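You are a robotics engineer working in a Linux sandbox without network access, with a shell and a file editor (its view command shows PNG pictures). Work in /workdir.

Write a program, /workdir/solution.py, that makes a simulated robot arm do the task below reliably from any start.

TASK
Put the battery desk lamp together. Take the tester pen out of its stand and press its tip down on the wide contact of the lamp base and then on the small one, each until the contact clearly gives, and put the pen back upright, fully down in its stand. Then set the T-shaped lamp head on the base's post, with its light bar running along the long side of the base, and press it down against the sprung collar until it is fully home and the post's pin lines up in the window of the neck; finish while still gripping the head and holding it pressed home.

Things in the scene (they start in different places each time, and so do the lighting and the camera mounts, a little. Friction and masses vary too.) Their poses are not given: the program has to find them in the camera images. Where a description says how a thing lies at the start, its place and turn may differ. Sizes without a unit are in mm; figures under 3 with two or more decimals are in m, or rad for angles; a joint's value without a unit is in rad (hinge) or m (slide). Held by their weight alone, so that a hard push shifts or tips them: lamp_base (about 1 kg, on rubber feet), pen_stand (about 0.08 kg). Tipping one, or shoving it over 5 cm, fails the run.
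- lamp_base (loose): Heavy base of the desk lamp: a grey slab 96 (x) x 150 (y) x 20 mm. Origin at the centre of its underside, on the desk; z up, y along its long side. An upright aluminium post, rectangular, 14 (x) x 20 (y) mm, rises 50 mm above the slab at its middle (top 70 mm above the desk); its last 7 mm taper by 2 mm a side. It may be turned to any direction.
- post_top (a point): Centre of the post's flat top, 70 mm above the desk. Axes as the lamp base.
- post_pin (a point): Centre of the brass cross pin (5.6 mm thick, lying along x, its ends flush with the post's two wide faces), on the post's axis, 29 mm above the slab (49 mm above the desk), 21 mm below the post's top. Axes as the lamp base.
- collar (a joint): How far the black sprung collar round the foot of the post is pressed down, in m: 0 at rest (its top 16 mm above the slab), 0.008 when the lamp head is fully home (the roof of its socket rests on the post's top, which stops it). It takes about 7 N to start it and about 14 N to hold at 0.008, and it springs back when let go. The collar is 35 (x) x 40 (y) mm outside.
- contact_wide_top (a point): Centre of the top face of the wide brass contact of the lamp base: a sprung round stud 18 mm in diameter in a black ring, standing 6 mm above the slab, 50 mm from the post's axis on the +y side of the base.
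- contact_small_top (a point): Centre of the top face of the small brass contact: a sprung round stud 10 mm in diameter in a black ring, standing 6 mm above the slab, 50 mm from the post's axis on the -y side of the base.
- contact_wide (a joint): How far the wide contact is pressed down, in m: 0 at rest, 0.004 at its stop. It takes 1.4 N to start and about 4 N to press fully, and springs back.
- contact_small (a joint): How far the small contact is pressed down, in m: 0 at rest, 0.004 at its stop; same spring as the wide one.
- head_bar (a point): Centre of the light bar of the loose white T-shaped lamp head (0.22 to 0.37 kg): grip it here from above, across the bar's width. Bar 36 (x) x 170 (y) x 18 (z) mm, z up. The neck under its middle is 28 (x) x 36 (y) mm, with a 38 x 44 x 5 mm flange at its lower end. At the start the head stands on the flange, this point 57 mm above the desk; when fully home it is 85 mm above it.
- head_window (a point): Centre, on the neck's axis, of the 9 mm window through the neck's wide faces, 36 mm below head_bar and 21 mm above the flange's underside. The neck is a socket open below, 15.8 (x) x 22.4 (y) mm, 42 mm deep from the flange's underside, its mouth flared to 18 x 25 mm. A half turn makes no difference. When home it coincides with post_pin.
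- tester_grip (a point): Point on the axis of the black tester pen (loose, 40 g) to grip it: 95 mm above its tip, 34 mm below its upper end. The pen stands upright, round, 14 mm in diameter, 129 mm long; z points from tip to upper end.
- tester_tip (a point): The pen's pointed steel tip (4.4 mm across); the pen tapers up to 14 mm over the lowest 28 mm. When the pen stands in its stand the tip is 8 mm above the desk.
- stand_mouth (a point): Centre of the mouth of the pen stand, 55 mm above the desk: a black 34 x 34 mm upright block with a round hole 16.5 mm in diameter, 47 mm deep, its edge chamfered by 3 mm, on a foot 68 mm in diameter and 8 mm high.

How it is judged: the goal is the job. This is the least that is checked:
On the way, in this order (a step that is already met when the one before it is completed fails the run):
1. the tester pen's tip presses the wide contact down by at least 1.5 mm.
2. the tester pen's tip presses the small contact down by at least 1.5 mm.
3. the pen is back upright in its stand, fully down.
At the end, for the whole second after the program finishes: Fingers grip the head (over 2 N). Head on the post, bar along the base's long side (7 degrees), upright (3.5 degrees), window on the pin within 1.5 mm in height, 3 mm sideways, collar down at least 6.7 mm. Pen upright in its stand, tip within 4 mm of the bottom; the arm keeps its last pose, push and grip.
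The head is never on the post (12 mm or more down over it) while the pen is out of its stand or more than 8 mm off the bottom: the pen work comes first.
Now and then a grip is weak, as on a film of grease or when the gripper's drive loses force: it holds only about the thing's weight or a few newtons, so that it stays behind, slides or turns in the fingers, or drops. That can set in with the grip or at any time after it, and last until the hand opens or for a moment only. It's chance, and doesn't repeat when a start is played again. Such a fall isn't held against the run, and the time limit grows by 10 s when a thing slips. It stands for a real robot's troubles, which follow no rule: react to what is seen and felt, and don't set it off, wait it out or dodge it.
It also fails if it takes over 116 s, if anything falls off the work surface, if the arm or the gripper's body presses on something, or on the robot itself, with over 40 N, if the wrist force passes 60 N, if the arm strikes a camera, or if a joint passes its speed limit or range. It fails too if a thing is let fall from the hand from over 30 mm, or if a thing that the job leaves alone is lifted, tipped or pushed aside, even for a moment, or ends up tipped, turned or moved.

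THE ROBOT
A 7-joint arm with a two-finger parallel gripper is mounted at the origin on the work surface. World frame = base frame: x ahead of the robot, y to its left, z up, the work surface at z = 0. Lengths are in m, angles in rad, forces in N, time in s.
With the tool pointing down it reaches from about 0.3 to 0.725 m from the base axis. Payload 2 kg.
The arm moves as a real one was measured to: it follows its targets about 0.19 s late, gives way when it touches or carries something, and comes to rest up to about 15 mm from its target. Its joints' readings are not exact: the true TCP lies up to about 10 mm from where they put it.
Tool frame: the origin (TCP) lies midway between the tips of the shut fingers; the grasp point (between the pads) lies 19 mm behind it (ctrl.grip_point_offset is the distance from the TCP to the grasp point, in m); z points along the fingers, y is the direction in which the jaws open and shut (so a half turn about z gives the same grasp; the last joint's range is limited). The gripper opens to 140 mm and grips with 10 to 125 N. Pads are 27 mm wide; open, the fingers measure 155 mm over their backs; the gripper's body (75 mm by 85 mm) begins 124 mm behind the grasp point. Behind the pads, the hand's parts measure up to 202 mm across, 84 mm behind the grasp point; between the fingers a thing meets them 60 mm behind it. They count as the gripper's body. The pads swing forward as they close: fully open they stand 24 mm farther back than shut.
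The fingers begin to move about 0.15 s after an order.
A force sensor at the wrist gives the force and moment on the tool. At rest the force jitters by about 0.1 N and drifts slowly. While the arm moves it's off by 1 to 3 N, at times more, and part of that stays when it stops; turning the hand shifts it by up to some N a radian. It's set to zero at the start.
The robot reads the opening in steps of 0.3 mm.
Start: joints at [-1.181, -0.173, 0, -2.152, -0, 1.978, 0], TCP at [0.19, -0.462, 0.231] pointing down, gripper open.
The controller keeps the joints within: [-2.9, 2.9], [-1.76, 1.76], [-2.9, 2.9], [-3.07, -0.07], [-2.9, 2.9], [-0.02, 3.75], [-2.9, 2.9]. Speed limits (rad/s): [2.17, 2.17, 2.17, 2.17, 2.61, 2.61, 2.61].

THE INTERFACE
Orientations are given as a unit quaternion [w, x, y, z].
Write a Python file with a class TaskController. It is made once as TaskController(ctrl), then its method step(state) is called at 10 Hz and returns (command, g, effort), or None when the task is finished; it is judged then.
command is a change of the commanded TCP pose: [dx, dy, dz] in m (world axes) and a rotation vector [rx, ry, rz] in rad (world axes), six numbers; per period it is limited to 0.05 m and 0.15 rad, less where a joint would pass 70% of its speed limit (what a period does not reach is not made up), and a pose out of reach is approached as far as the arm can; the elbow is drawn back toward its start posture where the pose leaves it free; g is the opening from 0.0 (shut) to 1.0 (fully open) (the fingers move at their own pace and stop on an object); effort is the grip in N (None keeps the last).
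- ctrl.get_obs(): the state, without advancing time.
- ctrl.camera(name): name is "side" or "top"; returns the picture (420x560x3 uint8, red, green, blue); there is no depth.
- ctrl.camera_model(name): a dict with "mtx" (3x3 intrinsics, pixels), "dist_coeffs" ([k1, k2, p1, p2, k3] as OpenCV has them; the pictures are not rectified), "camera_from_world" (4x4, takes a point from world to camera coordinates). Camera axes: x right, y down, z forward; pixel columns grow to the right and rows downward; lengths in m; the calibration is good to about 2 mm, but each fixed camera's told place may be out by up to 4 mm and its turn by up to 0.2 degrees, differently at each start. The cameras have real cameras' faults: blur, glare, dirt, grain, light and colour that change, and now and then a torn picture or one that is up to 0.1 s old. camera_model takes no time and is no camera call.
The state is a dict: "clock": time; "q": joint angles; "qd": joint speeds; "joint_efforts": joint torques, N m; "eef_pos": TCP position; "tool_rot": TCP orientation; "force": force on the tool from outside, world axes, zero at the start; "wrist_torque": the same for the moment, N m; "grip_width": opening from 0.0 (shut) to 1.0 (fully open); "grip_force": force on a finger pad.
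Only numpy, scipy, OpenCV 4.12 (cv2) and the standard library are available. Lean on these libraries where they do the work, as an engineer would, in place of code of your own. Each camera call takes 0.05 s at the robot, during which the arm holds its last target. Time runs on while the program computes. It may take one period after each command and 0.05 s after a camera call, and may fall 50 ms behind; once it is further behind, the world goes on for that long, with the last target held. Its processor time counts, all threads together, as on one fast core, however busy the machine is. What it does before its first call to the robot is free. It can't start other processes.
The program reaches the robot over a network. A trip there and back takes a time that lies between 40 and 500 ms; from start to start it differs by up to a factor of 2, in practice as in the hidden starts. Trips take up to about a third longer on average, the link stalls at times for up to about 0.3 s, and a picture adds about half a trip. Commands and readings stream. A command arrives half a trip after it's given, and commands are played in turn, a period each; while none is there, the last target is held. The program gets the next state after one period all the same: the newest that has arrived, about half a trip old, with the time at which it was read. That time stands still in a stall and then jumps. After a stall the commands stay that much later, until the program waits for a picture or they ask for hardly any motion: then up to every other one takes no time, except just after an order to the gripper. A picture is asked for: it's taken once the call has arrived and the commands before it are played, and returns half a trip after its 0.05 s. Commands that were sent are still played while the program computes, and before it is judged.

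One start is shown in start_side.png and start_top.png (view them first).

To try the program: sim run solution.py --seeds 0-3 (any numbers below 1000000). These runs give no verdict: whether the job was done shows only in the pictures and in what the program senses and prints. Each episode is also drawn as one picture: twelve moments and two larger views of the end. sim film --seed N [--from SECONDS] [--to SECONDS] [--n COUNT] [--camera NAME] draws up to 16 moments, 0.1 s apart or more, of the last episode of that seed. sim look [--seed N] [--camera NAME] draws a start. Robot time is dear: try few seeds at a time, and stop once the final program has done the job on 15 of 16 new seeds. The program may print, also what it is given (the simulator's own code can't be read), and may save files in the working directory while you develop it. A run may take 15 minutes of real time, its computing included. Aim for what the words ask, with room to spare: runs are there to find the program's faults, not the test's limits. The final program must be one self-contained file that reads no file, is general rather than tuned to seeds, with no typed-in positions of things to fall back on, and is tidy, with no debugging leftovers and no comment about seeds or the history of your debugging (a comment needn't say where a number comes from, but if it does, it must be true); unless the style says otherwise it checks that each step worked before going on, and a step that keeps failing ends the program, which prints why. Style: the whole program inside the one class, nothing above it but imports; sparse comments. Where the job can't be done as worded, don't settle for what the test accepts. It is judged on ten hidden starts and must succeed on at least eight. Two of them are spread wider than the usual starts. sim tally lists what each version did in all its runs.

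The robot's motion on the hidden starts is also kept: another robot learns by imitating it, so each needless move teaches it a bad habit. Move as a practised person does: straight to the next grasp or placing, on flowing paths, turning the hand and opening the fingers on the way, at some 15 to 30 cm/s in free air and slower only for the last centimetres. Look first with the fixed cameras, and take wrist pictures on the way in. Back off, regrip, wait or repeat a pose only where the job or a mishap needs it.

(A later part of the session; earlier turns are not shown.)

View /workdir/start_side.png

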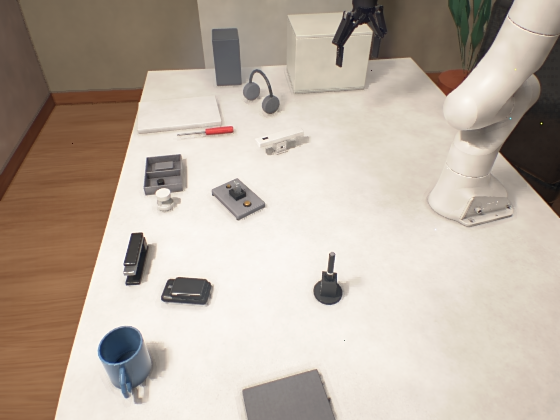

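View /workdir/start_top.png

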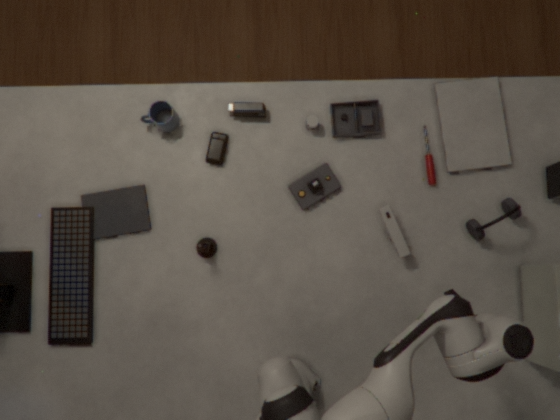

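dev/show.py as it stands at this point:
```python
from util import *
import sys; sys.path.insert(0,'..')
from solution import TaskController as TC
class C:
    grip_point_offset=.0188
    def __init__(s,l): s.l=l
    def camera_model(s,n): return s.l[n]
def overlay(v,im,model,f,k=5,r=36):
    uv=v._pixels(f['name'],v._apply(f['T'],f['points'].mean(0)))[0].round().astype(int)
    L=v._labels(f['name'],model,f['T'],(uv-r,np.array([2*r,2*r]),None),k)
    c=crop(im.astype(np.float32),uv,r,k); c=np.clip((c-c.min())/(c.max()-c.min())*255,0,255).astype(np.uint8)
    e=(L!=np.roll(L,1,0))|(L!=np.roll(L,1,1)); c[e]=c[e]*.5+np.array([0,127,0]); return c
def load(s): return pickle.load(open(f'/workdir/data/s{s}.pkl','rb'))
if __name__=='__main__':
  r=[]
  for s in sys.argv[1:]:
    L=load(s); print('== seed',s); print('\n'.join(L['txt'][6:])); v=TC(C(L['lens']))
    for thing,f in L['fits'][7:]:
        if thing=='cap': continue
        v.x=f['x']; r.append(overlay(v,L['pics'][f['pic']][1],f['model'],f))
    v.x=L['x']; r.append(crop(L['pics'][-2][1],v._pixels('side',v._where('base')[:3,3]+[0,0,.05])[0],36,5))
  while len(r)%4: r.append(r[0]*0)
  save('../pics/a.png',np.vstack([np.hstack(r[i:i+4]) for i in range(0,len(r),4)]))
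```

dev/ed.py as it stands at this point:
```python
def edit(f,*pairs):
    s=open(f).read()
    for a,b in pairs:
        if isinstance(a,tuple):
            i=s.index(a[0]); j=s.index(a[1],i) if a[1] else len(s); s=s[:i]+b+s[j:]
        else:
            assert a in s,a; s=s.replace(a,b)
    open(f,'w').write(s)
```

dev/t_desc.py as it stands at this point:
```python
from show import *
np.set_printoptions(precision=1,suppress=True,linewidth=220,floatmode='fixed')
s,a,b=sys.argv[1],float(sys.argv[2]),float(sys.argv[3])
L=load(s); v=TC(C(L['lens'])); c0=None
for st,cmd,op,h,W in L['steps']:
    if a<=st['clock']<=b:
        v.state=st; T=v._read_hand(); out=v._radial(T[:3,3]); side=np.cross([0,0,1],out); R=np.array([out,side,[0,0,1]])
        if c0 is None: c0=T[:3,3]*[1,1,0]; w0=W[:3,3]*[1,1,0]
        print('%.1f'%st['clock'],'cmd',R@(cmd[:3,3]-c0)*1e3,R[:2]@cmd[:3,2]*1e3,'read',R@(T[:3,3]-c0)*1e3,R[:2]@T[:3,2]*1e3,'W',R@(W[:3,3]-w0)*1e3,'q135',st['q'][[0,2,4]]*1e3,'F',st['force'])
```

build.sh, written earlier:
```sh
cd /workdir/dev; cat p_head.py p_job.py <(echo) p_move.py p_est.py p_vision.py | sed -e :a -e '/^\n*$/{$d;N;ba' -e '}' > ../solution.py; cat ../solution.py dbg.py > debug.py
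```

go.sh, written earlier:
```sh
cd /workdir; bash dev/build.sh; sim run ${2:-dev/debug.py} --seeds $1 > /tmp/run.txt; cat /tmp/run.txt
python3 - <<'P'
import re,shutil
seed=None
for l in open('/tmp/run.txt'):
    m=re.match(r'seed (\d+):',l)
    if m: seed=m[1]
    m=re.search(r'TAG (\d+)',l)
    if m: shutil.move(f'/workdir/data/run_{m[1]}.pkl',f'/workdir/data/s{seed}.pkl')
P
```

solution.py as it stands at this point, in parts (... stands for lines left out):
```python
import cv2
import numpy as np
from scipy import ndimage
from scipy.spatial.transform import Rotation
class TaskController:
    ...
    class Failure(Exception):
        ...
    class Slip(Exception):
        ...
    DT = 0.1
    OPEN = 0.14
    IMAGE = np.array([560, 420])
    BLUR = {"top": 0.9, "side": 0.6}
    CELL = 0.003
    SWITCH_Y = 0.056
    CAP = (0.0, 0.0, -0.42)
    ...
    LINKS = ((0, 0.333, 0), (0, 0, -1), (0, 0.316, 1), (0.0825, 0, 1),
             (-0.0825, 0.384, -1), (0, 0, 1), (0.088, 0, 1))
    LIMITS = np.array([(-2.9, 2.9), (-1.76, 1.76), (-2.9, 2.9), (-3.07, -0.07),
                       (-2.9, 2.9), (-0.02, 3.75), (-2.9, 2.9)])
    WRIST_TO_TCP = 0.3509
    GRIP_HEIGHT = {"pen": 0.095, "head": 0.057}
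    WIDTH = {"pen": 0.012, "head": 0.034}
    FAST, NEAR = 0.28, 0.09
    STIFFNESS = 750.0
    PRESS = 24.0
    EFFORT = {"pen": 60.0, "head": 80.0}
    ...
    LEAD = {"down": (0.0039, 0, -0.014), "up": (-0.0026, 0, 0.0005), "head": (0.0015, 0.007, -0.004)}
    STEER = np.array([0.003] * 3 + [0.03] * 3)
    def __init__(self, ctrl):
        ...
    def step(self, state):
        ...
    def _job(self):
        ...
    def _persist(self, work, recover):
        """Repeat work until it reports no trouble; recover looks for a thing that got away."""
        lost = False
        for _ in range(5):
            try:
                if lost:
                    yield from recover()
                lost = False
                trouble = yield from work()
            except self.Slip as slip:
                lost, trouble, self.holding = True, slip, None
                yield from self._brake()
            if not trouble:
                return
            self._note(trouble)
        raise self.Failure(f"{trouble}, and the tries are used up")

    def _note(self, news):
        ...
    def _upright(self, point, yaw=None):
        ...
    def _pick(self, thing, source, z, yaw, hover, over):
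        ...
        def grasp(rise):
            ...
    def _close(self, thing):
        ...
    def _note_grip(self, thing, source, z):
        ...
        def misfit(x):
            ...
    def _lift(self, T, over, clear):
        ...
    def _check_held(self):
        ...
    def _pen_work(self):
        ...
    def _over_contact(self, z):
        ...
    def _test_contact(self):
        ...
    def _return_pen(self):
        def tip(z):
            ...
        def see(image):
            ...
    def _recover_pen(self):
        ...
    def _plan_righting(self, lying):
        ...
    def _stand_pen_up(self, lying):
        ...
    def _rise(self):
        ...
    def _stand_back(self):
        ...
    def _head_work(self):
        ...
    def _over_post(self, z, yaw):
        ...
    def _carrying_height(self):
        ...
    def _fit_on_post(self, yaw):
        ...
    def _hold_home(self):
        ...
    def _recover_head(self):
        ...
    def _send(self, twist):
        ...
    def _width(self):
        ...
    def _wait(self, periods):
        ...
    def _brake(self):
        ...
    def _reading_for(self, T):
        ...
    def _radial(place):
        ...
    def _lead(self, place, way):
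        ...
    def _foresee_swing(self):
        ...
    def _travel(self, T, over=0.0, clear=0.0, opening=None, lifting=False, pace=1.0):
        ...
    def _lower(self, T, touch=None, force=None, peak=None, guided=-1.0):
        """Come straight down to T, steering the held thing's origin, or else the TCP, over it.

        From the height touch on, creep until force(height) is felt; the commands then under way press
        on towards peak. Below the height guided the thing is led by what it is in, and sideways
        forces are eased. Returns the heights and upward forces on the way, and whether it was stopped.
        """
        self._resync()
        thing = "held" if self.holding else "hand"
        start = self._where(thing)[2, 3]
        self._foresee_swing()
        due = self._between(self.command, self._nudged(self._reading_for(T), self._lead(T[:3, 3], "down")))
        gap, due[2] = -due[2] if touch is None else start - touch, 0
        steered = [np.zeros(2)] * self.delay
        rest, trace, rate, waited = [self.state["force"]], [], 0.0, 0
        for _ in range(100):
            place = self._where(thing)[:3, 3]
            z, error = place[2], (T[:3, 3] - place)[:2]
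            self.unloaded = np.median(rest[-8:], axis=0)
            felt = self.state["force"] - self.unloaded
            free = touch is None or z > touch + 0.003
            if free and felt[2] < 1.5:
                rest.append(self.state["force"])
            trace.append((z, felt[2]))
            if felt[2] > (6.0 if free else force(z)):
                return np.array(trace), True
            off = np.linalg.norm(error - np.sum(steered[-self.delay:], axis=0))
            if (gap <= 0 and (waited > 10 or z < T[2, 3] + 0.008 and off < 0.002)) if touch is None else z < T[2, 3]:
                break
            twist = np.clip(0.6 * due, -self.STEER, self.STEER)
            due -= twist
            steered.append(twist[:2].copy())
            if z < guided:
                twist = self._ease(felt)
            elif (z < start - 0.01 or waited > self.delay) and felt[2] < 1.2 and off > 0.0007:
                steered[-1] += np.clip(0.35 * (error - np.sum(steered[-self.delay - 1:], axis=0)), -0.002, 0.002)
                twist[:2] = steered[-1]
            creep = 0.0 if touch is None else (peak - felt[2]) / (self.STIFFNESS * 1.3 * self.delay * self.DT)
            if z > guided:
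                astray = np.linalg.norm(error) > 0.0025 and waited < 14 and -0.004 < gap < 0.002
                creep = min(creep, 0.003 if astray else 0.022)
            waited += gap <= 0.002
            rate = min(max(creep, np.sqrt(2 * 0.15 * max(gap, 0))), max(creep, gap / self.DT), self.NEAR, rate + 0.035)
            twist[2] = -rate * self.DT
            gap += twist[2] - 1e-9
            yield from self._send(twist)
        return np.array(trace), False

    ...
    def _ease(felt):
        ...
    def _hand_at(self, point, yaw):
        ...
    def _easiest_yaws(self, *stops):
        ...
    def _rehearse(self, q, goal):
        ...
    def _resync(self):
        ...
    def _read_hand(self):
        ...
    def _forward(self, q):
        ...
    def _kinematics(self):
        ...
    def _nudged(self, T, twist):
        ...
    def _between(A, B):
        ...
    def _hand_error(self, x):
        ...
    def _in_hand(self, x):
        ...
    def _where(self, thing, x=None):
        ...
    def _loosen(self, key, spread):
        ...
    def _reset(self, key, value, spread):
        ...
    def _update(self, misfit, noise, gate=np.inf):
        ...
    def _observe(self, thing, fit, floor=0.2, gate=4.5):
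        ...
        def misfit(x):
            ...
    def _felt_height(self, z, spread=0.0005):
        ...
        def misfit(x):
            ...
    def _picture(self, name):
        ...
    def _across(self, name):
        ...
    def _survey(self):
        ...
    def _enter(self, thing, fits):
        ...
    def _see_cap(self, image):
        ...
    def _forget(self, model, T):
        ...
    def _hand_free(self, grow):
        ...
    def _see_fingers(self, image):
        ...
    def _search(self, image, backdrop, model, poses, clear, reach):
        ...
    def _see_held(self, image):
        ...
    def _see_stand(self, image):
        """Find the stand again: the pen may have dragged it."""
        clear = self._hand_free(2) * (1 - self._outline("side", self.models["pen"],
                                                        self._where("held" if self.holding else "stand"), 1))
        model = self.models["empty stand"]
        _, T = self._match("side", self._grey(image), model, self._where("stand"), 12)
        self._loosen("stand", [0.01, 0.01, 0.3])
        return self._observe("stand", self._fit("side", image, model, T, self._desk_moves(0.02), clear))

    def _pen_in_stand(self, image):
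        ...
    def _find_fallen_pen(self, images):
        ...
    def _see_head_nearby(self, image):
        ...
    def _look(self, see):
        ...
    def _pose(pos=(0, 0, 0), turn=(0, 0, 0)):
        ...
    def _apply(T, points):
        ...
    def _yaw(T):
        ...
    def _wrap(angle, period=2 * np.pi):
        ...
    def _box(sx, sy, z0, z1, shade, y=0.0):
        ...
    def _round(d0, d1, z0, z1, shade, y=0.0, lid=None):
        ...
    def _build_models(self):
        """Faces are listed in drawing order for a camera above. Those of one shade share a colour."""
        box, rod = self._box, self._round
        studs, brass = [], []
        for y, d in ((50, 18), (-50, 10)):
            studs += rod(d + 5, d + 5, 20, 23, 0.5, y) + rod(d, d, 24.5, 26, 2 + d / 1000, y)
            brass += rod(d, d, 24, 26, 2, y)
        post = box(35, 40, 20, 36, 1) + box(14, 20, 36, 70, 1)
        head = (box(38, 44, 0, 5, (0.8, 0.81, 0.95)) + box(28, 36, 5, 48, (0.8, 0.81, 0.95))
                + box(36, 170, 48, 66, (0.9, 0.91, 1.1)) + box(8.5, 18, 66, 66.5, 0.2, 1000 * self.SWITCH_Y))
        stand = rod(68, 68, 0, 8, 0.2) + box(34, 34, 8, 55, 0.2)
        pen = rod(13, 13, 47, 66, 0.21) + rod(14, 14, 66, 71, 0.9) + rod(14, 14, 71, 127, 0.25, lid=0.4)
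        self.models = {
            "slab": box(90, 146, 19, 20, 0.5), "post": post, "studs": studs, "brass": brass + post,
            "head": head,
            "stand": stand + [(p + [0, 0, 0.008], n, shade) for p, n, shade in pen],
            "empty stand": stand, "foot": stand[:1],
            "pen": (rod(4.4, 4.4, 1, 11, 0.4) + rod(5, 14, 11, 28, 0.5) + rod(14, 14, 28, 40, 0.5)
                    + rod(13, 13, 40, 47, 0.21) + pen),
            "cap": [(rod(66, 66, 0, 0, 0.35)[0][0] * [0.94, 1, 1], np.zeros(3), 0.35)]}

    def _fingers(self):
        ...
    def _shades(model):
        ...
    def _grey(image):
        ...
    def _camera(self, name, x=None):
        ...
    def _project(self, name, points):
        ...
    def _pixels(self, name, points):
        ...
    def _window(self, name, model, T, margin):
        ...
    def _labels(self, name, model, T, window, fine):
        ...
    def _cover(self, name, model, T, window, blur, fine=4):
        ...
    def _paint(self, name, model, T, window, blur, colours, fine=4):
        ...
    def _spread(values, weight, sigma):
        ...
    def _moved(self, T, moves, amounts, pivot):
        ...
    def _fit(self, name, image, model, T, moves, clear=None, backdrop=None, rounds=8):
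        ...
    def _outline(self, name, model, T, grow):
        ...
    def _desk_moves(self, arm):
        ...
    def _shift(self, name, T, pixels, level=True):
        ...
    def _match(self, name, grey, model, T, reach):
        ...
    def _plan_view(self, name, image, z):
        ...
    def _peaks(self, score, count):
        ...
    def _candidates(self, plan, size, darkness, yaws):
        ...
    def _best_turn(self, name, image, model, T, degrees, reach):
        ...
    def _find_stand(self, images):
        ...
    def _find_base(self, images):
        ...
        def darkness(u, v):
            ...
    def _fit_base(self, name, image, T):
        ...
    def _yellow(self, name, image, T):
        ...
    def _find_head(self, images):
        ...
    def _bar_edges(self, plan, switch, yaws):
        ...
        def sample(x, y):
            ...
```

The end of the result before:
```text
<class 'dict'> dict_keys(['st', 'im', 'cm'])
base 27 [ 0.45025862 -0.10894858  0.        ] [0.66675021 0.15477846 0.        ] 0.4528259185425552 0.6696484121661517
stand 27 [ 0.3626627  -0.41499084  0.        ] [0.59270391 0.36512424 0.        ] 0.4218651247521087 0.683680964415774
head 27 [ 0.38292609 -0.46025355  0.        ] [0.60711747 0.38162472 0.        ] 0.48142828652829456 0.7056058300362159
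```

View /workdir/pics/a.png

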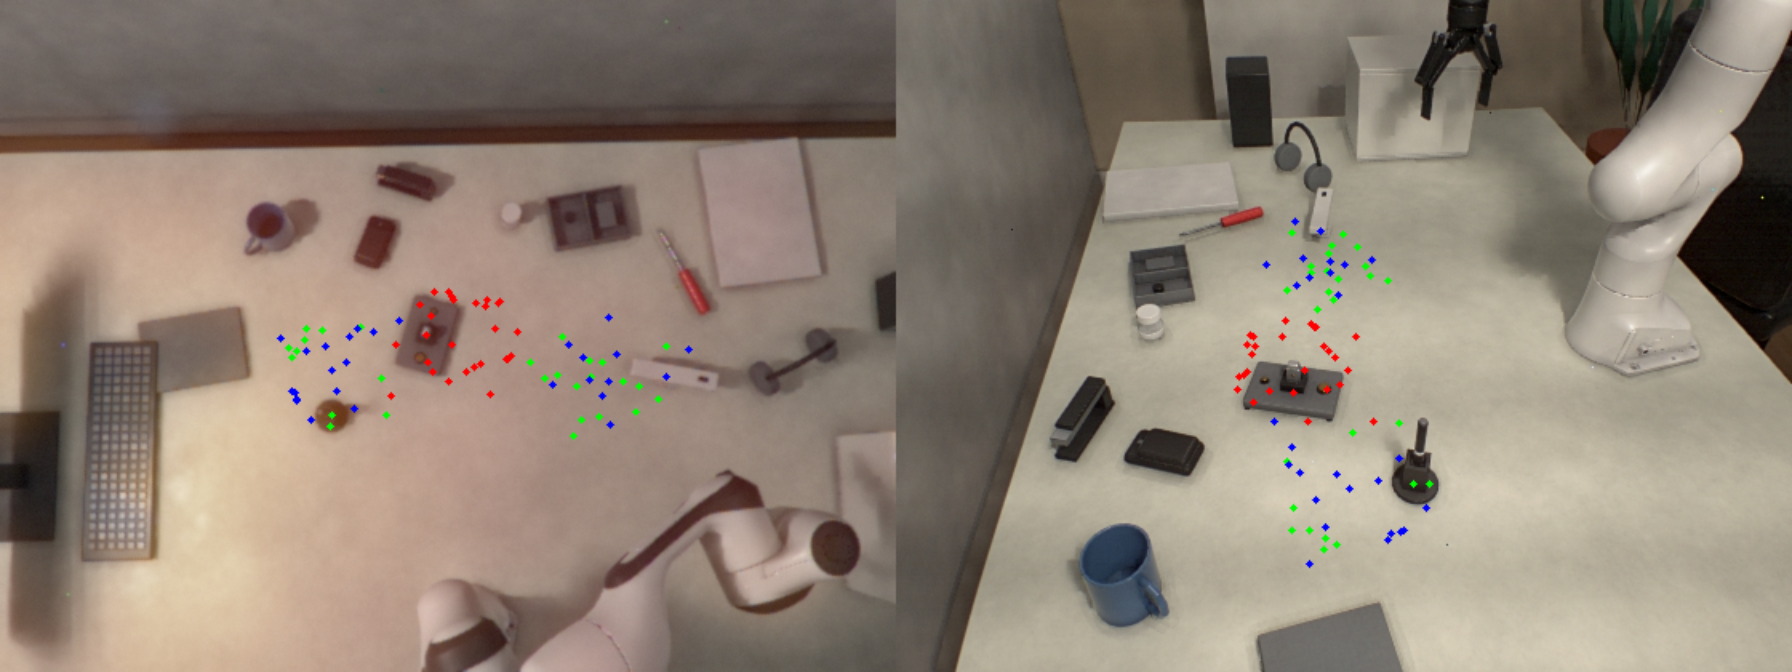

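```bash
cd /workdir/dev && cat > t_rank.py <<'E'
from show import *
import glob
D=[]
for f in sorted(glob.glob('../data/cap_*.pkl')):
    d=pickle.load(open(f,'rb')); D.append((d['cm'],d['st'],d['im']))
for s in range(28,38):
    L=load(s); D.append((L['lens'],L['pics'][1][2],{p[0]:p[1] for p in L['pics'][:2]}))
res=[]
for cm,st,im in D:
    v=TC(C(cm)); v.state=st; ims={n:np.array(im[n][0] if isinstance(im[n],list) else im[n]).astype(np.float32) for n in ('top','side')}
    pk=[]; 
    def peaks(score,count):
        r=TC._peaks(v,score,count); pk.append([(v.grid[a,b],score[a,b]) for a,b in TC._peaks(v,score,12)]); return r
    v._peaks=peaks; row=[]
    for k,f in (('base',v._find_base),('stand',v._find_stand),('head',v._find_head)):
        ok=v._enter(k,f(ims)); p=v._apply(v._where(k),[0,.056*(k=='head'),0])[:2]
        i=int(np.argmin([np.linalg.norm(g-p) for g,_ in pk[-1]])); row.append('%d:%d(%.2f)'%(ok,i,pk[-1][i][1]/pk[-1][3 if k=='head' else 4][1]))
    res.append(' '.join(row))
for i in range(0,len(res),4): print(' | '.join(res[i:i+4]))
E
python3 t_rank.py
```

```text
1:0(1.37) 1:0(1.40) 1:0(4.52) | 1:0(1.49) 1:0(1.36) 1:0(6.13) | 1:0(1.26) 1:0(1.39) 1:0(10.26) | 1:0(1.50) 1:0(1.31) 1:0(6.57)
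1:0(1.45) 1:0(1.47) 1:0(3.26) | 1:0(1.24) 1:0(1.36) 1:0(7.32) | 1:0(1.39) 1:0(1.40) 1:0(6.96) | 1:0(1.36) 1:0(1.33) 1:0(9.68)
1:0(1.40) 1:0(1.44) 1:0(5.86) | 1:0(1.53) 1:0(1.30) 1:0(11.69) | 1:0(1.16) 1:0(1.33) 1:0(7.31) | 1:0(1.37) 1:0(1.43) 1:0(4.54)
1:0(1.39) 1:0(1.31) 1:0(5.96) | 1:0(1.43) 1:0(1.47) 1:0(7.03) | 1:0(1.45) 1:0(1.40) 1:0(5.30) | 1:0(1.38) 1:0(1.40) 1:0(9.28)
1:0(1.40) 1:0(1.32) 1:0(3.40) | 1:0(1.42) 1:0(1.52) 1:0(3.67) | 1:0(1.41) 1:0(1.26) 1:0(4.62) | 1:0(1.44) 1:0(1.37) 1:0(7.98)
1:0(1.41) 1:0(1.35) 1:0(2.80) | 1:0(1.42) 1:0(1.40) 1:0(6.66) | 1:0(1.34) 1:0(1.44) 1:0(5.11) | 1:0(1.45) 1:0(1.34) 1:0(8.57)
1:0(1.40) 1:0(1.41) 1:0(7.54) | 1:0(1.24) 1:0(1.34) 1:0(4.89) | 1:0(1.39) 1:0(1.54) 1:0(7.23) | 1:0(1.36) 1:0(1.33) 1:0(6.45)
1:0(1.35) 1:0(1.45) 1:0(7.52) | 1:0(1.43) 1:0(1.33) 1:0(10.02) | 1:0(1.30) 1:0(1.34) 1:0(3.93) | 1:0(1.35) 1:0(1.42) 1:0(8.42)
1:0(1.30) 1:0(1.40) 1:0(6.24) | 1:0(1.44) 1:0(1.41) 1:0(8.95) | 1:0(1.38) 1:0(1.35) 1:0(7.17) | 1:0(1.41) 1:0(1.37) 1:0(5.03)
1:0(1.50) 1:0(1.52) 1:0(10.99) | 1:0(1.41) 1:0(1.44) 1:0(6.56)
```

```bash
cd /workdir/dev && python3 - <<'E'
from ed import edit
edit('p_job.py',("        for _ in range(5):\n            try:","        for _ in range(6):\n            try:"))
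edit('p_move.py',('''        gap, due[2] = -due[2] if touch is None else start - touch, 0
''','''        gap = -due[2] if touch is None else start - touch
        due[2] = 0
'''),
('''            if (gap <= 0 and (waited > 10 or z < T[2, 3] + 0.008 and off < 0.002)) if touch is None else z < T[2, 3]:
                break
''','''            arrived = gap <= 0 and (waited > 10 or (z < T[2, 3] + 0.008 and off < 0.002))
            if arrived if touch is None else z < T[2, 3]:
                break
'''))
E
bash build.sh; cd ..; awk 'length>120' solution.py; grep -n "#" solution.py; python3 - <<'E'
import re,ast
s=open('solution.py').read(); t=ast.parse(s); print([type(n).__name__ for n in t.body], s.count('\n'))
for n in sorted(set(re.findall(r'def (\w+)',s))|set(re.findall(r'^    ([A-Z_]+) =',s,re.M))|set(re.findall(r'self\.(\w+)',s))):
    if len(re.findall(r'\b'+n+r'\b',s))<2: print('unused',n)
for k in ("slab","post","studs","brass","empty stand","foot","cap"): print(k,s.count('"%s"'%k))
E
python3 -m pyflakes solution.py 2>&1 | head; md5sum solution.py; sim run solution.py --seeds 100-103
```

```text
28:    # Modified Denavit-Hartenberg a, d and alpha (in quarter turns).
40:    # Outward shift, rise and tilt by which the command leads the hand, as measured on the arm.
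70:        self.untested = [0.05, -0.05]  # y of the wide and the small contact on the base
83:    # ------------------------------------------------------------------ the job
182:    # ------------------------------------------------------------------ the pen
187:        # Nearly across the line of sight, the jaws hide little, and a pen that turns in them shows it.
308:    # ------------------------------------------------------------------ the head
385:    # ------------------------------------------------------------------ moving
565:    # ------------------------------------------------------------------ estimation
664:    # ------------------------------------------------------------------ looking
680:            # A picture takes about a trip and a half; the arm adds its own lag.
745:        # A bar that points at the camera does not show its tilt.
839:    # ------------------------------------------------------------------ shapes
914:    # ------------------------------------------------------------------ pictures
1065:    # ------------------------------------------------------------------ finding things
['Import', 'Import', 'ImportFrom', 'ImportFrom', 'ClassDef'] 1174
unused __init__
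slab 3
post 2
studs 2
brass 3
empty stand 2
foot 2
cap 6
c3e61daa10ad631a27aff3d19b9ecd60  solution.py
seed 100: ran (34.12 s, 0.82 s of it while the program computed)
  peaks (forces smoothed over 0.04 s; joint_speed as a share of its limit): {'wrist_N': 22.42, 'joint_speed': 0.27}
  printed:
    10.4 s: the wide contact gave 3.5 mm
    14.8 s: the small contact gave 3.1 mm
    20.3 s: the pen is down in its stand
    32.6 s: done: the head is held home with 24 N, its bar 82.5 mm above the desk
seed 101: ran (35.86 s, 0.64 s of it while the program computed)
  peaks (forces smoothed over 0.04 s; joint_speed as a share of its limit): {'wrist_N': 21.68, 'joint_speed': 0.4}
  printed:
    12.7 s: the wide contact gave 4.1 mm
    16.7 s: the small contact gave 3.7 mm
    22.1 s: the pen is down in its stand
    34.4 s: done: the head is held home with 24 N, its bar 84.3 mm above the desk
seed 102: ran (36.05 s, 0.79 s of it while the program computed)
  peaks (forces smoothed over 0.04 s; joint_speed as a share of its limit): {'wrist_N': 22.78, 'joint_speed': 0.37}
  printed:
    12.7 s: the wide contact gave 1.6 mm
    17.1 s: the small contact gave 2.0 mm
    22.6 s: the pen is down in its stand
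    34.6 s: done: the head is held home with 24 N, its bar 84.1 mm above the desk
seed 103: ran (37.21 s, 1.07 s of it while the program computed)
  peaks (forces smoothed over 0.04 s; joint_speed as a share of its limit): {'wrist_N': 22.28, 'joint_speed': 0.39}
  printed:
    11.6 s: the wide contact gave 3.2 mm
    15.7 s: the small contact gave 3.2 mm
    20.9 s: the pen is down in its stand
    35.7 s: done: the head is held home with 23 N, its bar 85.5 mm above the desk
seed 100 drawn, picture: /workdir/pics/film_66_100.png
seed 101 drawn, picture: /workdir/pics/film_66_101.png
seed 102 drawn, picture: /workdir/pics/film_66_102.png
seed 103 drawn, picture: /workdir/pics/film_66_103.png
4 run
```

View /workdir/pics/film_66_102.png

View /workdir/pics/film_66_100.png

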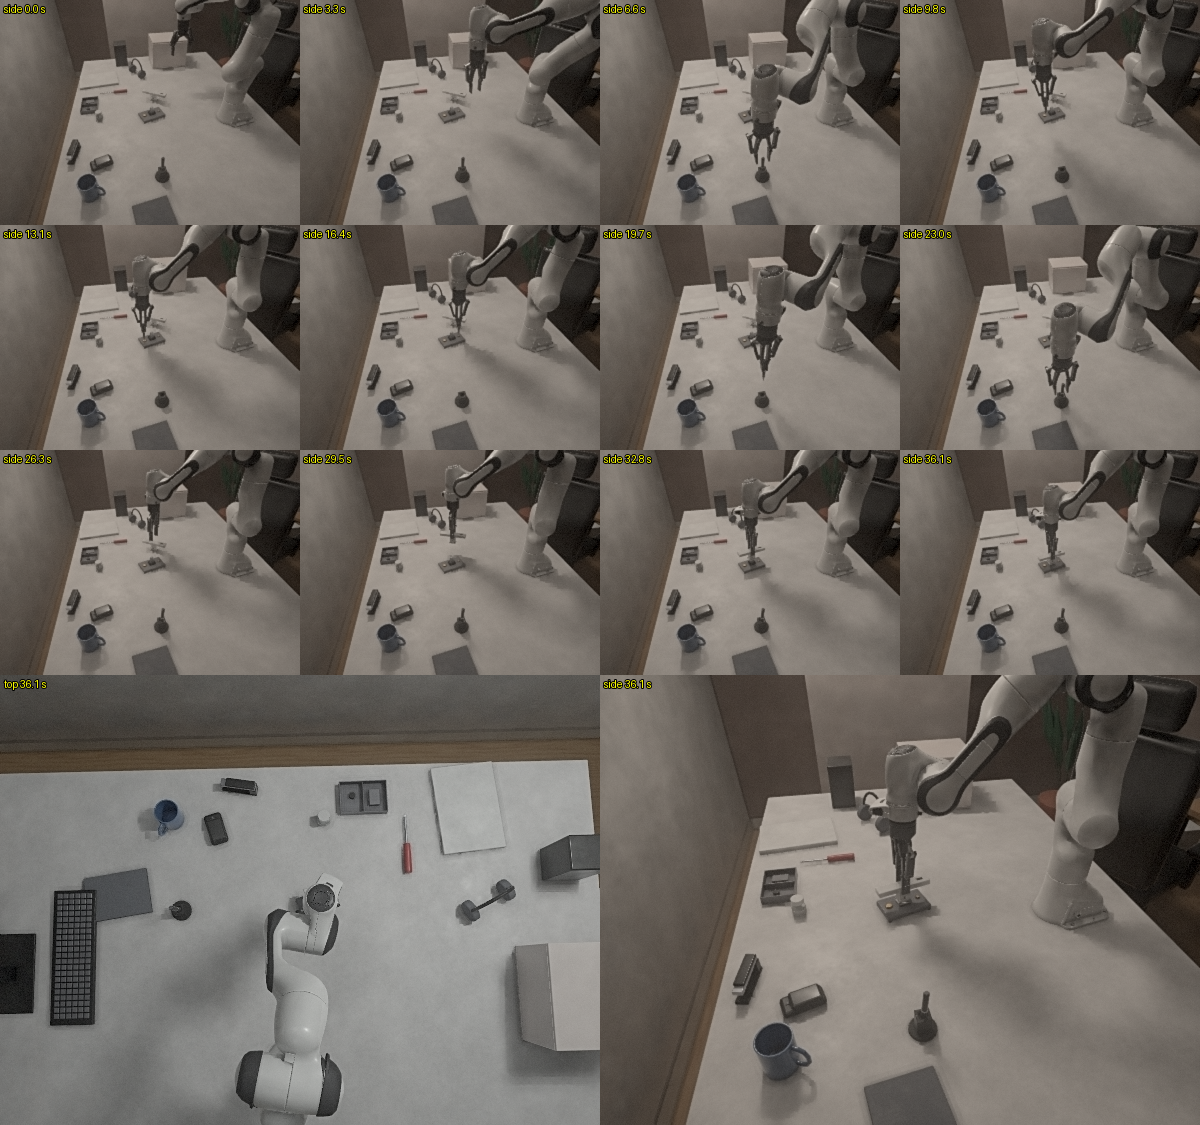

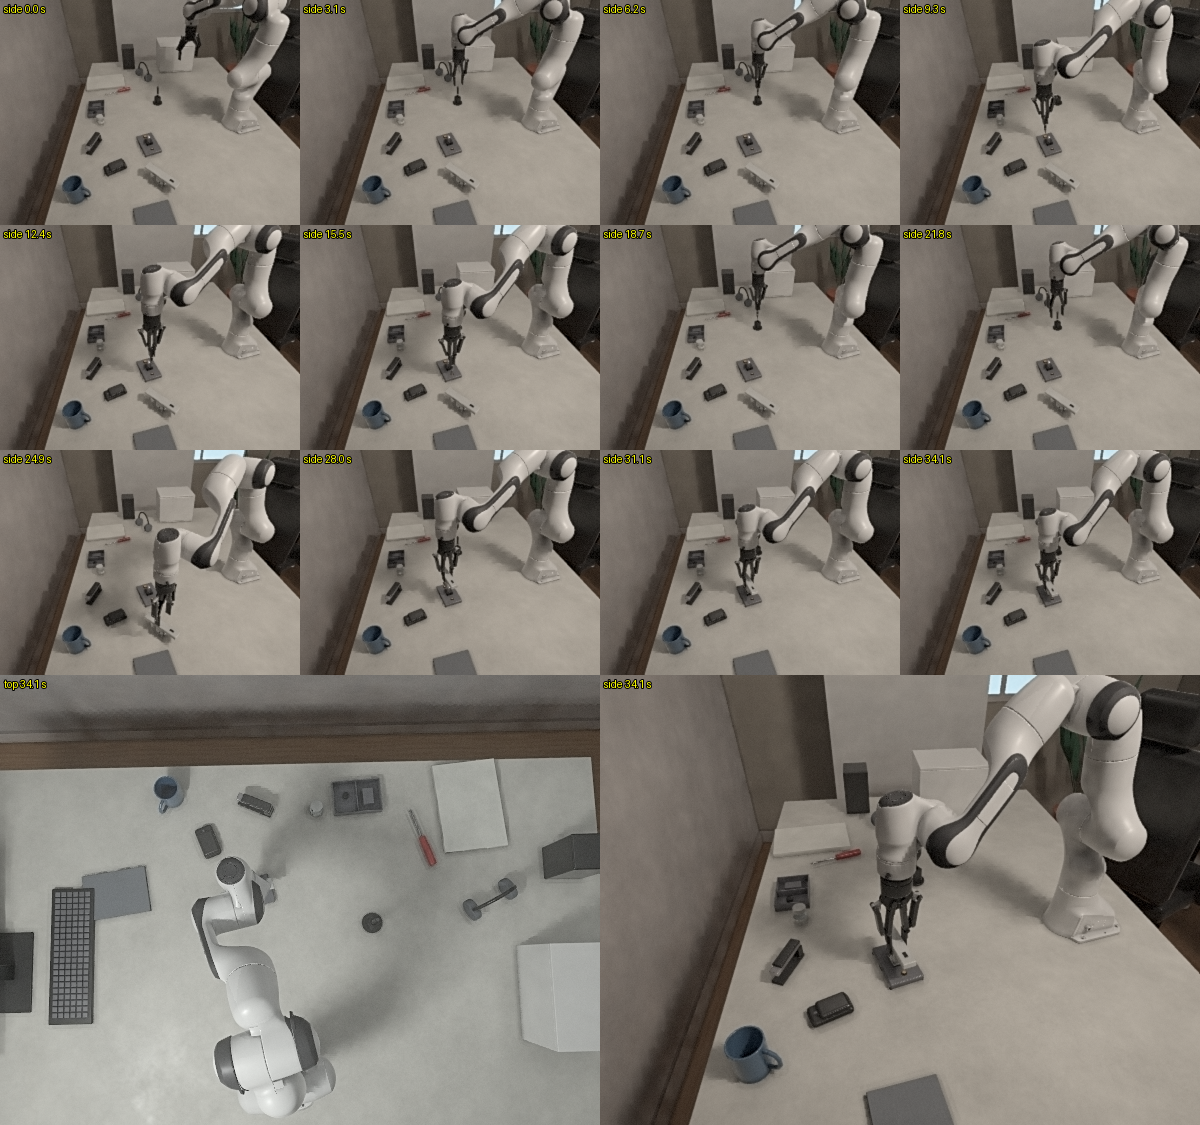

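```bash
cd /workdir/dev && bash go.sh 102 | grep -v -e drawn -e TAG; python3 show.py 102 6 8 | grep -A2 -E "seed|True err" | grep -v -e obs -e '^--'| cut -c1-170 | grep -B2 -E "seed|felt 22"; python3 - <<'E'
from show import *
L=load(102); print([l for l in L['txt'] if 'gave' in l])
t=[float(l.split()[0]) for l in L['txt'] if 'gave' in l]
import os
for a in t: os.system(f'python3 t_desc.py 102 {a-1.1} {a+.9} | cut -c1-175'); print()
E
```

```text
seed 102: ran (36.78 s, 1.03 s of it while the program computed)
  peaks (forces smoothed over 0.04 s; joint_speed as a share of its limit): {'wrist_N': 22.31, 'joint_speed': 0.39}
  printed:
    12.6 s: the wide contact gave 2.5 mm
    17.1 s: the small contact gave 1.1 mm
    22.7 s: the pen is down in its stand
    34.8 s: done: the head is held home with 24 N, its bar 84.2 mm above the desk
1 run
== seed 102
12.6 lower 1.9s True err [-1.77 -0.04 -6.62  2.15  2.8   8.56] 
       52.3:-0.1 43.8:-0.3 36.9:-0.2 32.4:-0.5 29.3:-0.4 27.6:-0.6 26.2:0.8 25.3:1.9 24.7:2.3 23.8:2.7 23.7:4.7 23.6:5.9
12.6 felt 22.50 None [1.12] 0.62
17.1 lower 2.6s True err [ -2.49   1.16  -5.83 -11.15   8.5   12.03] 
       32.0:-0.1 32.0:-0.2 31.7:-0.0 31.0:0.3 29.4:-0.2 27.4:0.1 25.2:1.1 23.9:2.3 23.3:2.5 22.9:4.8 22.9:5.1 22.8:6.5
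17.1 felt 22.50 None [0.33] 0.20
--
       56.0:0.4 52.8:0.5 48.5:0.2 43.6:0.4 38.5:0.2 34.3:7.2 33.9:8.5 33.3:9.2 31.8:10.0 29.7:12.1 28.1:13.3 27.3:18.9
34.8 !!!!!! done: the head is held home with 24 N, its bar 84.2 mm above the desk
== seed 6
11.8 lower 2.1s True err [-0.9   0.58 -6.56 23.89  6.68 10.27] 
       37.9:-0.8 33.2:-0.9 31.3:-0.1 31.1:0.1 30.9:0.5 30.0:0.3 28.3:-0.1 26.1:0.9 25.0:2.2 24.5:2.6 23.9:3.1 23.6:6.1
11.8 felt 22.00 True [1.56] 1.25
16.2 lower 2.3s True err [-0.64 -0.03 -5.56 -1.05  3.35 -0.95] 
       36.1:-0.2 33.2:-0.2 31.1:-0.0 29.7:0.1 28.2:0.3 26.5:0.0 24.6:1.5 23.7:2.1 23.4:2.5 22.7:4.2 22.6:5.1 22.6:6.3
16.2 felt 22.00 True [0.56] 0.61
--
39.6 lower 3.3s True err [  0.28  -3.11  -5.32 -25.39  11.41  18.39] 
       39.8:0.2 36.2:7.3 36.1:8.1 35.7:8.9 34.2:10.1 32.8:11.3 31.7:12.5 30.7:13.4 29.6:14.6 28.5:15.5 28.4:17.9 28.3:19.3
== seed 8
--
14.2 lower 1.7s True err [-2.14 -0.25 -8.19 -0.09  6.32 -6.15] 
       54.4:0.1 46.8:-0.5 40.5:0.2 35.4:-0.4 31.6:-0.2 29.3:0.2 27.8:1.0 26.8:2.1 26.2:2.4 25.3:4.8 25.3:4.9 25.2:6.3
14.2 felt 22.00 True [3.19] 2.82
--
22.2 lower 2.1s True err [-1.07 -0.59 -5.75 -5.67  2.08  0.64] 
       45.5:-0.2 38.6:-0.0 33.4:0.1 30.3:-0.2 28.5:-0.2 27.1:-0.1 25.5:0.0 24.3:2.3 23.7:2.6 23.0:3.2 22.8:4.6 22.7:5.8
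22.2 felt 22.00 True [0.75] 0.74
11.6 cmd [  4.7   4.1 102.3] [23.5  4.8] read [  0.0   0.0 119.1] [  8.4 -11.6] W [ 0.0  0.0 43.8] q135 [ -21.9 -141.1  -13.2] F [ 0.0  0.4 -0.6]
11.7 cmd [  4.9   4.1 100.2] [23.5  4.8] read [ -0.3   0.1 112.1] [  7.1 -12.0] W [-0.4  0.0 36.9] q135 [ -26.5 -136.4  -12.1] F [ 0.2  0.3 -0.4]
11.8 cmd [ 4.9  4.1 98.0] [23.5  4.8] read [ -0.2   0.2 107.6] [  6.5 -12.3] W [-0.4  0.1 32.4] q135 [ -30.5 -132.1  -11.4] F [-0.1  0.3 -0.7]
11.9 cmd [ 4.9  4.1 95.9] [23.5  4.8] read [  0.1   0.3 104.5] [  6.5 -12.3] W [-0.1  0.2 29.3] q135 [ -35.2 -127.3  -10.8] F [-0.2  0.6 -0.6]
12.0 cmd [ 4.9  4.1 93.7] [23.5  4.8] read [  0.5   0.3 102.8] [  7.2 -12.2] W [ 0.3  0.3 27.6] q135 [ -39.4 -123.1  -10.4] F [ 0.2  0.4 -0.8]
12.1 cmd [ 4.9  4.1 91.8] [23.5  4.8] read [  0.8   0.3 101.4] [  8.0 -12.1] W [ 0.7  0.3 26.2] q135 [ -43.5 -119.1  -10.0] F [-0.3  0.3  0.6]
12.2 cmd [ 4.9  4.1 90.2] [23.5  4.8] read [  1.1   0.3 100.5] [  8.7 -12.0] W [ 1.0  0.3 25.3] q135 [ -47.4 -115.3   -9.9] F [-0.4  0.0  1.7]
12.3 cmd [ 4.9  4.1 88.6] [23.5  4.8] read [ 1.4  0.3 99.9] [  9.9 -11.8] W [ 1.4  0.3 24.7] q135 [ -51.2 -111.6   -9.7] F [-0.6  0.3  2.1]
12.4 cmd [ 4.9  4.1 87.1] [23.5  4.8] read [ 1.5  0.3 99.0] [ 10.7 -11.6] W [ 1.6  0.3 23.8] q135 [ -54.9 -108.0   -9.6] F [-0.8 -0.2  2.5]
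12.5 cmd [ 4.9  4.1 86.0] [23.5  4.8] read [ 1.9  0.3 98.9] [ 11.8 -11.5] W [ 2.0  0.4 23.7] q135 [ -58.4 -104.6   -9.6] F [-1.0  0.3  4.5]
12.6 cmd [ 1.7  4.1 86.2] [16.2  4.7] read [ 2.1  0.3 98.9] [ 12.7 -11.3] W [ 2.5 -0.1 22.8] q135 [ -61.7 -101.2   -9.6] F [-1.3 -0.0  5.7]
12.7 cmd [-0.6  4.0 88.8] [11.3  4.7] read [ 2.3  0.3 98.8] [ 13.5 -11.2] W [ 2.7 -0.0 22.7] q135 [-65.0 -98.0  -9.6] F [-1.6  0.4  6.7]
12.8 cmd [-1.5  4.0 96.5] [9.1 4.7] read [ 2.6  0.3 98.8] [ 14.4 -11.0] W [ 3.1 -0.0 22.7] q135 [-68.1 -94.9  -9.6] F [-1.6  0.2  7.2]
12.9 cmd [ -1.7   4.0 109.4] [9.0 4.7] read [ 2.6  0.3 98.7] [ 14.5 -10.9] W [ 3.1 -0.0 22.6] q135 [-71.1 -92.0  -9.6] F [-1.7  0.4  8.1]
13.0 cmd [ -2.8   3.3 124.8] [9.3 4.6] read [ 2.6  0.3 98.7] [ 14.4 -10.8] W [ 3.1  0.0 22.6] q135 [-74.0 -89.2  -9.6] F [-1.7  0.5  8.2]
13.1 cmd [ -7.3   0.9 141.2] [10.3  4.5] read [ 2.6  0.3 98.8] [ 14.6 -10.6] W [ 3.1  0.0 22.7] q135 [-76.8 -86.5  -9.6] F [-1.8  0.3  6.6]
13.2 cmd [-16.5  -4.2 157.3] [12.3  4.2] read [ 2.7  0.4 99.2] [ 15.1 -10.5] W [ 3.2  0.1 23.1] q135 [-79.4 -83.9  -9.6] F [-0.3  0.1  2.2]
13.3 cmd [-30.9 -12.0 169.1] [14.9  3.8] read [  2.4   0.4 101.7] [ 15.2 -10.0] W [ 3.0  0.1 25.6] q135 [-81.9 -81.6  -9.6] F [ 0.4 -0.1 -0.3]
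13.4 cmd [-48.2 -21.3 172.7] [17.5  3.4] read [  0.4   0.2 108.9] [10.6 -9.1] W [ 0.7  0.0 32.8] q135 [-84.5 -79.5  -9.6] F [-0.0  0.2 -1.2]
13.5 cmd [-64.0 -30.0 168.2] [20.1  3.1] read [ -2.3  -0.8 121.4] [ 8.4 -7.4] W [-2.1 -0.9 45.4] q135 [-87.8 -78.6  -9.6] F [ 1.2 -0.2 -1.4]
16.0 cmd [  4.4  -3.8 102.5] [25.1 -8.4] read [  0.0   0.0 107.5] [9.7 5.9] W [ 0.0  0.0 32.0] q135 [-203.1  -69.3  -12.9] F [ 0.2  0.3 -0.4]
16.1 cmd [  4.4  -4.3 100.4] [25.1 -8.4] read [  0.2   0.2 107.4] [10.2  5.4] W [ 0.2  0.1 32.0] q135 [-204.9  -66.8  -12.9] F [-0.1  0.4 -0.5]
16.2 cmd [ 4.4 -4.7 98.3] [25.1 -8.4] read [  0.4   0.4 107.2] [10.4  4.8] W [ 0.4  0.3 31.7] q135 [-206.3  -64.5  -12.9] F [-0.2  0.4 -0.4]
16.3 cmd [ 4.4 -4.6 96.3] [25.1 -8.4] read [  0.7   0.4 106.4] [10.9  4.3] W [ 0.8  0.3 31.0] q135 [-207.9  -62.6  -12.9] F [-0.2  0.5 -0.1]
16.4 cmd [ 4.4 -4.6 94.3] [25.1 -8.4] read [  0.7   0.1 104.8] [11.0  3.9] W [ 0.8 -0.1 29.4] q135 [-209.9  -61.2  -12.9] F [ 0.3  0.3 -0.5]
16.5 cmd [ 4.3 -4.4 92.2] [25.1 -8.3] read [  0.6  -0.4 102.9] [10.8  3.5] W [ 0.7 -0.6 27.4] q135 [-211.8  -60.2  -12.9] F [-0.4  0.2 -0.3]
16.6 cmd [ 4.4 -4.4 90.4] [25.1 -8.3] read [  0.6  -0.9 100.7] [10.5  3.1] W [ 0.6 -1.1 25.2] q135 [-213.9  -59.0  -12.9] F [-0.1  0.3  0.7]
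16.7 cmd [ 4.4 -4.4 88.8] [25.1 -8.3] read [ 1.0 -1.2 99.4] [11.2  2.6] W [ 1.0 -1.4 23.9] q135 [-215.7  -57.5  -12.9] F [-0.2  0.5  1.9]
16.8 cmd [ 4.4 -4.4 87.3] [25.1 -8.3] read [ 1.4 -1.2 98.8] [12.4  2.2] W [ 1.6 -1.5 23.3] q135 [-217.3  -55.9  -13.0] F [-0.3  0.5  2.2]
16.9 cmd [ 4.4 -4.4 86.2] [25.1 -8.3] read [ 1.7 -1.2 98.4] [13.4  1.9] W [ 1.9 -1.5 22.9] q135 [-218.8  -54.2  -12.9] F [-0.7  0.8  4.4]
17.0 cmd [ 4.4 -4.4 85.2] [25.1 -8.3] read [ 2.1 -1.3 98.4] [15.0  1.6] W [ 2.5 -1.6 22.9] q135 [-220.2  -52.6  -12.9] F [-1.0  0.6  4.8]
17.1 cmd [ 1.1 -4.4 85.5] [17.8 -8.2] read [ 2.5 -1.3 98.3] [16.4  1.3] W [ 3.0 -1.7 22.6] q135 [-221.6  -51.2  -12.9] F [-1.1  0.5  6.1]
17.2 cmd [-1.1 -4.4 88.1] [12.9 -8.2] read [ 2.8 -1.3 98.2] [17.5  1.1] W [ 3.4 -1.7 22.5] q135 [-222.8  -49.9  -12.9] F [-1.6  0.6  7.1]
17.3 cmd [-2.1 -4.4 95.8] [10.7 -8.2] read [ 3.0 -1.3 98.2] [18.4  0.8] W [ 3.6 -1.8 22.5] q135 [-224.1  -48.4  -12.9] F [-1.6  0.6  7.5]
17.4 cmd [ -2.1  -4.4 108.6] [10.6 -8.2] read [ 3.1 -1.4 98.1] [19.1  0.5] W [ 3.8 -1.8 22.4] q135 [-225.4  -47.0  -12.9] F [-1.6  1.0  7.8]
17.5 cmd [ -2.2  -4.0 123.7] [10.6 -8.2] read [ 3.1 -1.3 98.1] [19.1  0.3] W [ 3.8 -1.8 22.4] q135 [-226.5  -45.7  -12.9] F [-1.5  0.8  8.1]
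17.6 cmd [ -2.4  -1.1 139.2] [10.8 -8.2] read [ 3.1 -1.3 98.2] [19.1 -0.0] W [ 3.8 -1.8 22.4] q135 [-227.6  -44.4  -12.9] F [-1.4  0.9  7.5]
17.7 cmd [ -3.3   7.5 154.4] [11.4 -8.2] read [ 3.1 -1.3 98.5] [19.4 -0.2] W [ 3.8 -1.8 22.8] q135 [-228.7  -43.0  -12.9] F [0.1 0.2 2.0]
17.8 cmd [ -4.8  23.5 166.7] [12.3 -8.3] read [  2.5  -1.3 100.9] [18.2 -0.4] W [ 3.2 -1.8 25.2] q135 [-229.9  -41.7  -13.0] F [0.2 0.0 0.0]
17.9 cmd [ -7.1  45.8 173.6] [13.3 -8.4] read [  0.4  -1.2 106.9] [11.4 -0.5] W [ 0.6 -1.8 31.2] q135 [-231.1  -40.2  -12.9] F [ 0.0 -0.3 -1.1]
['12.6 !!!!!! the wide contact gave 2.5 mm', '17.1 !!!!!! the small contact gave 1.1 mm']
```

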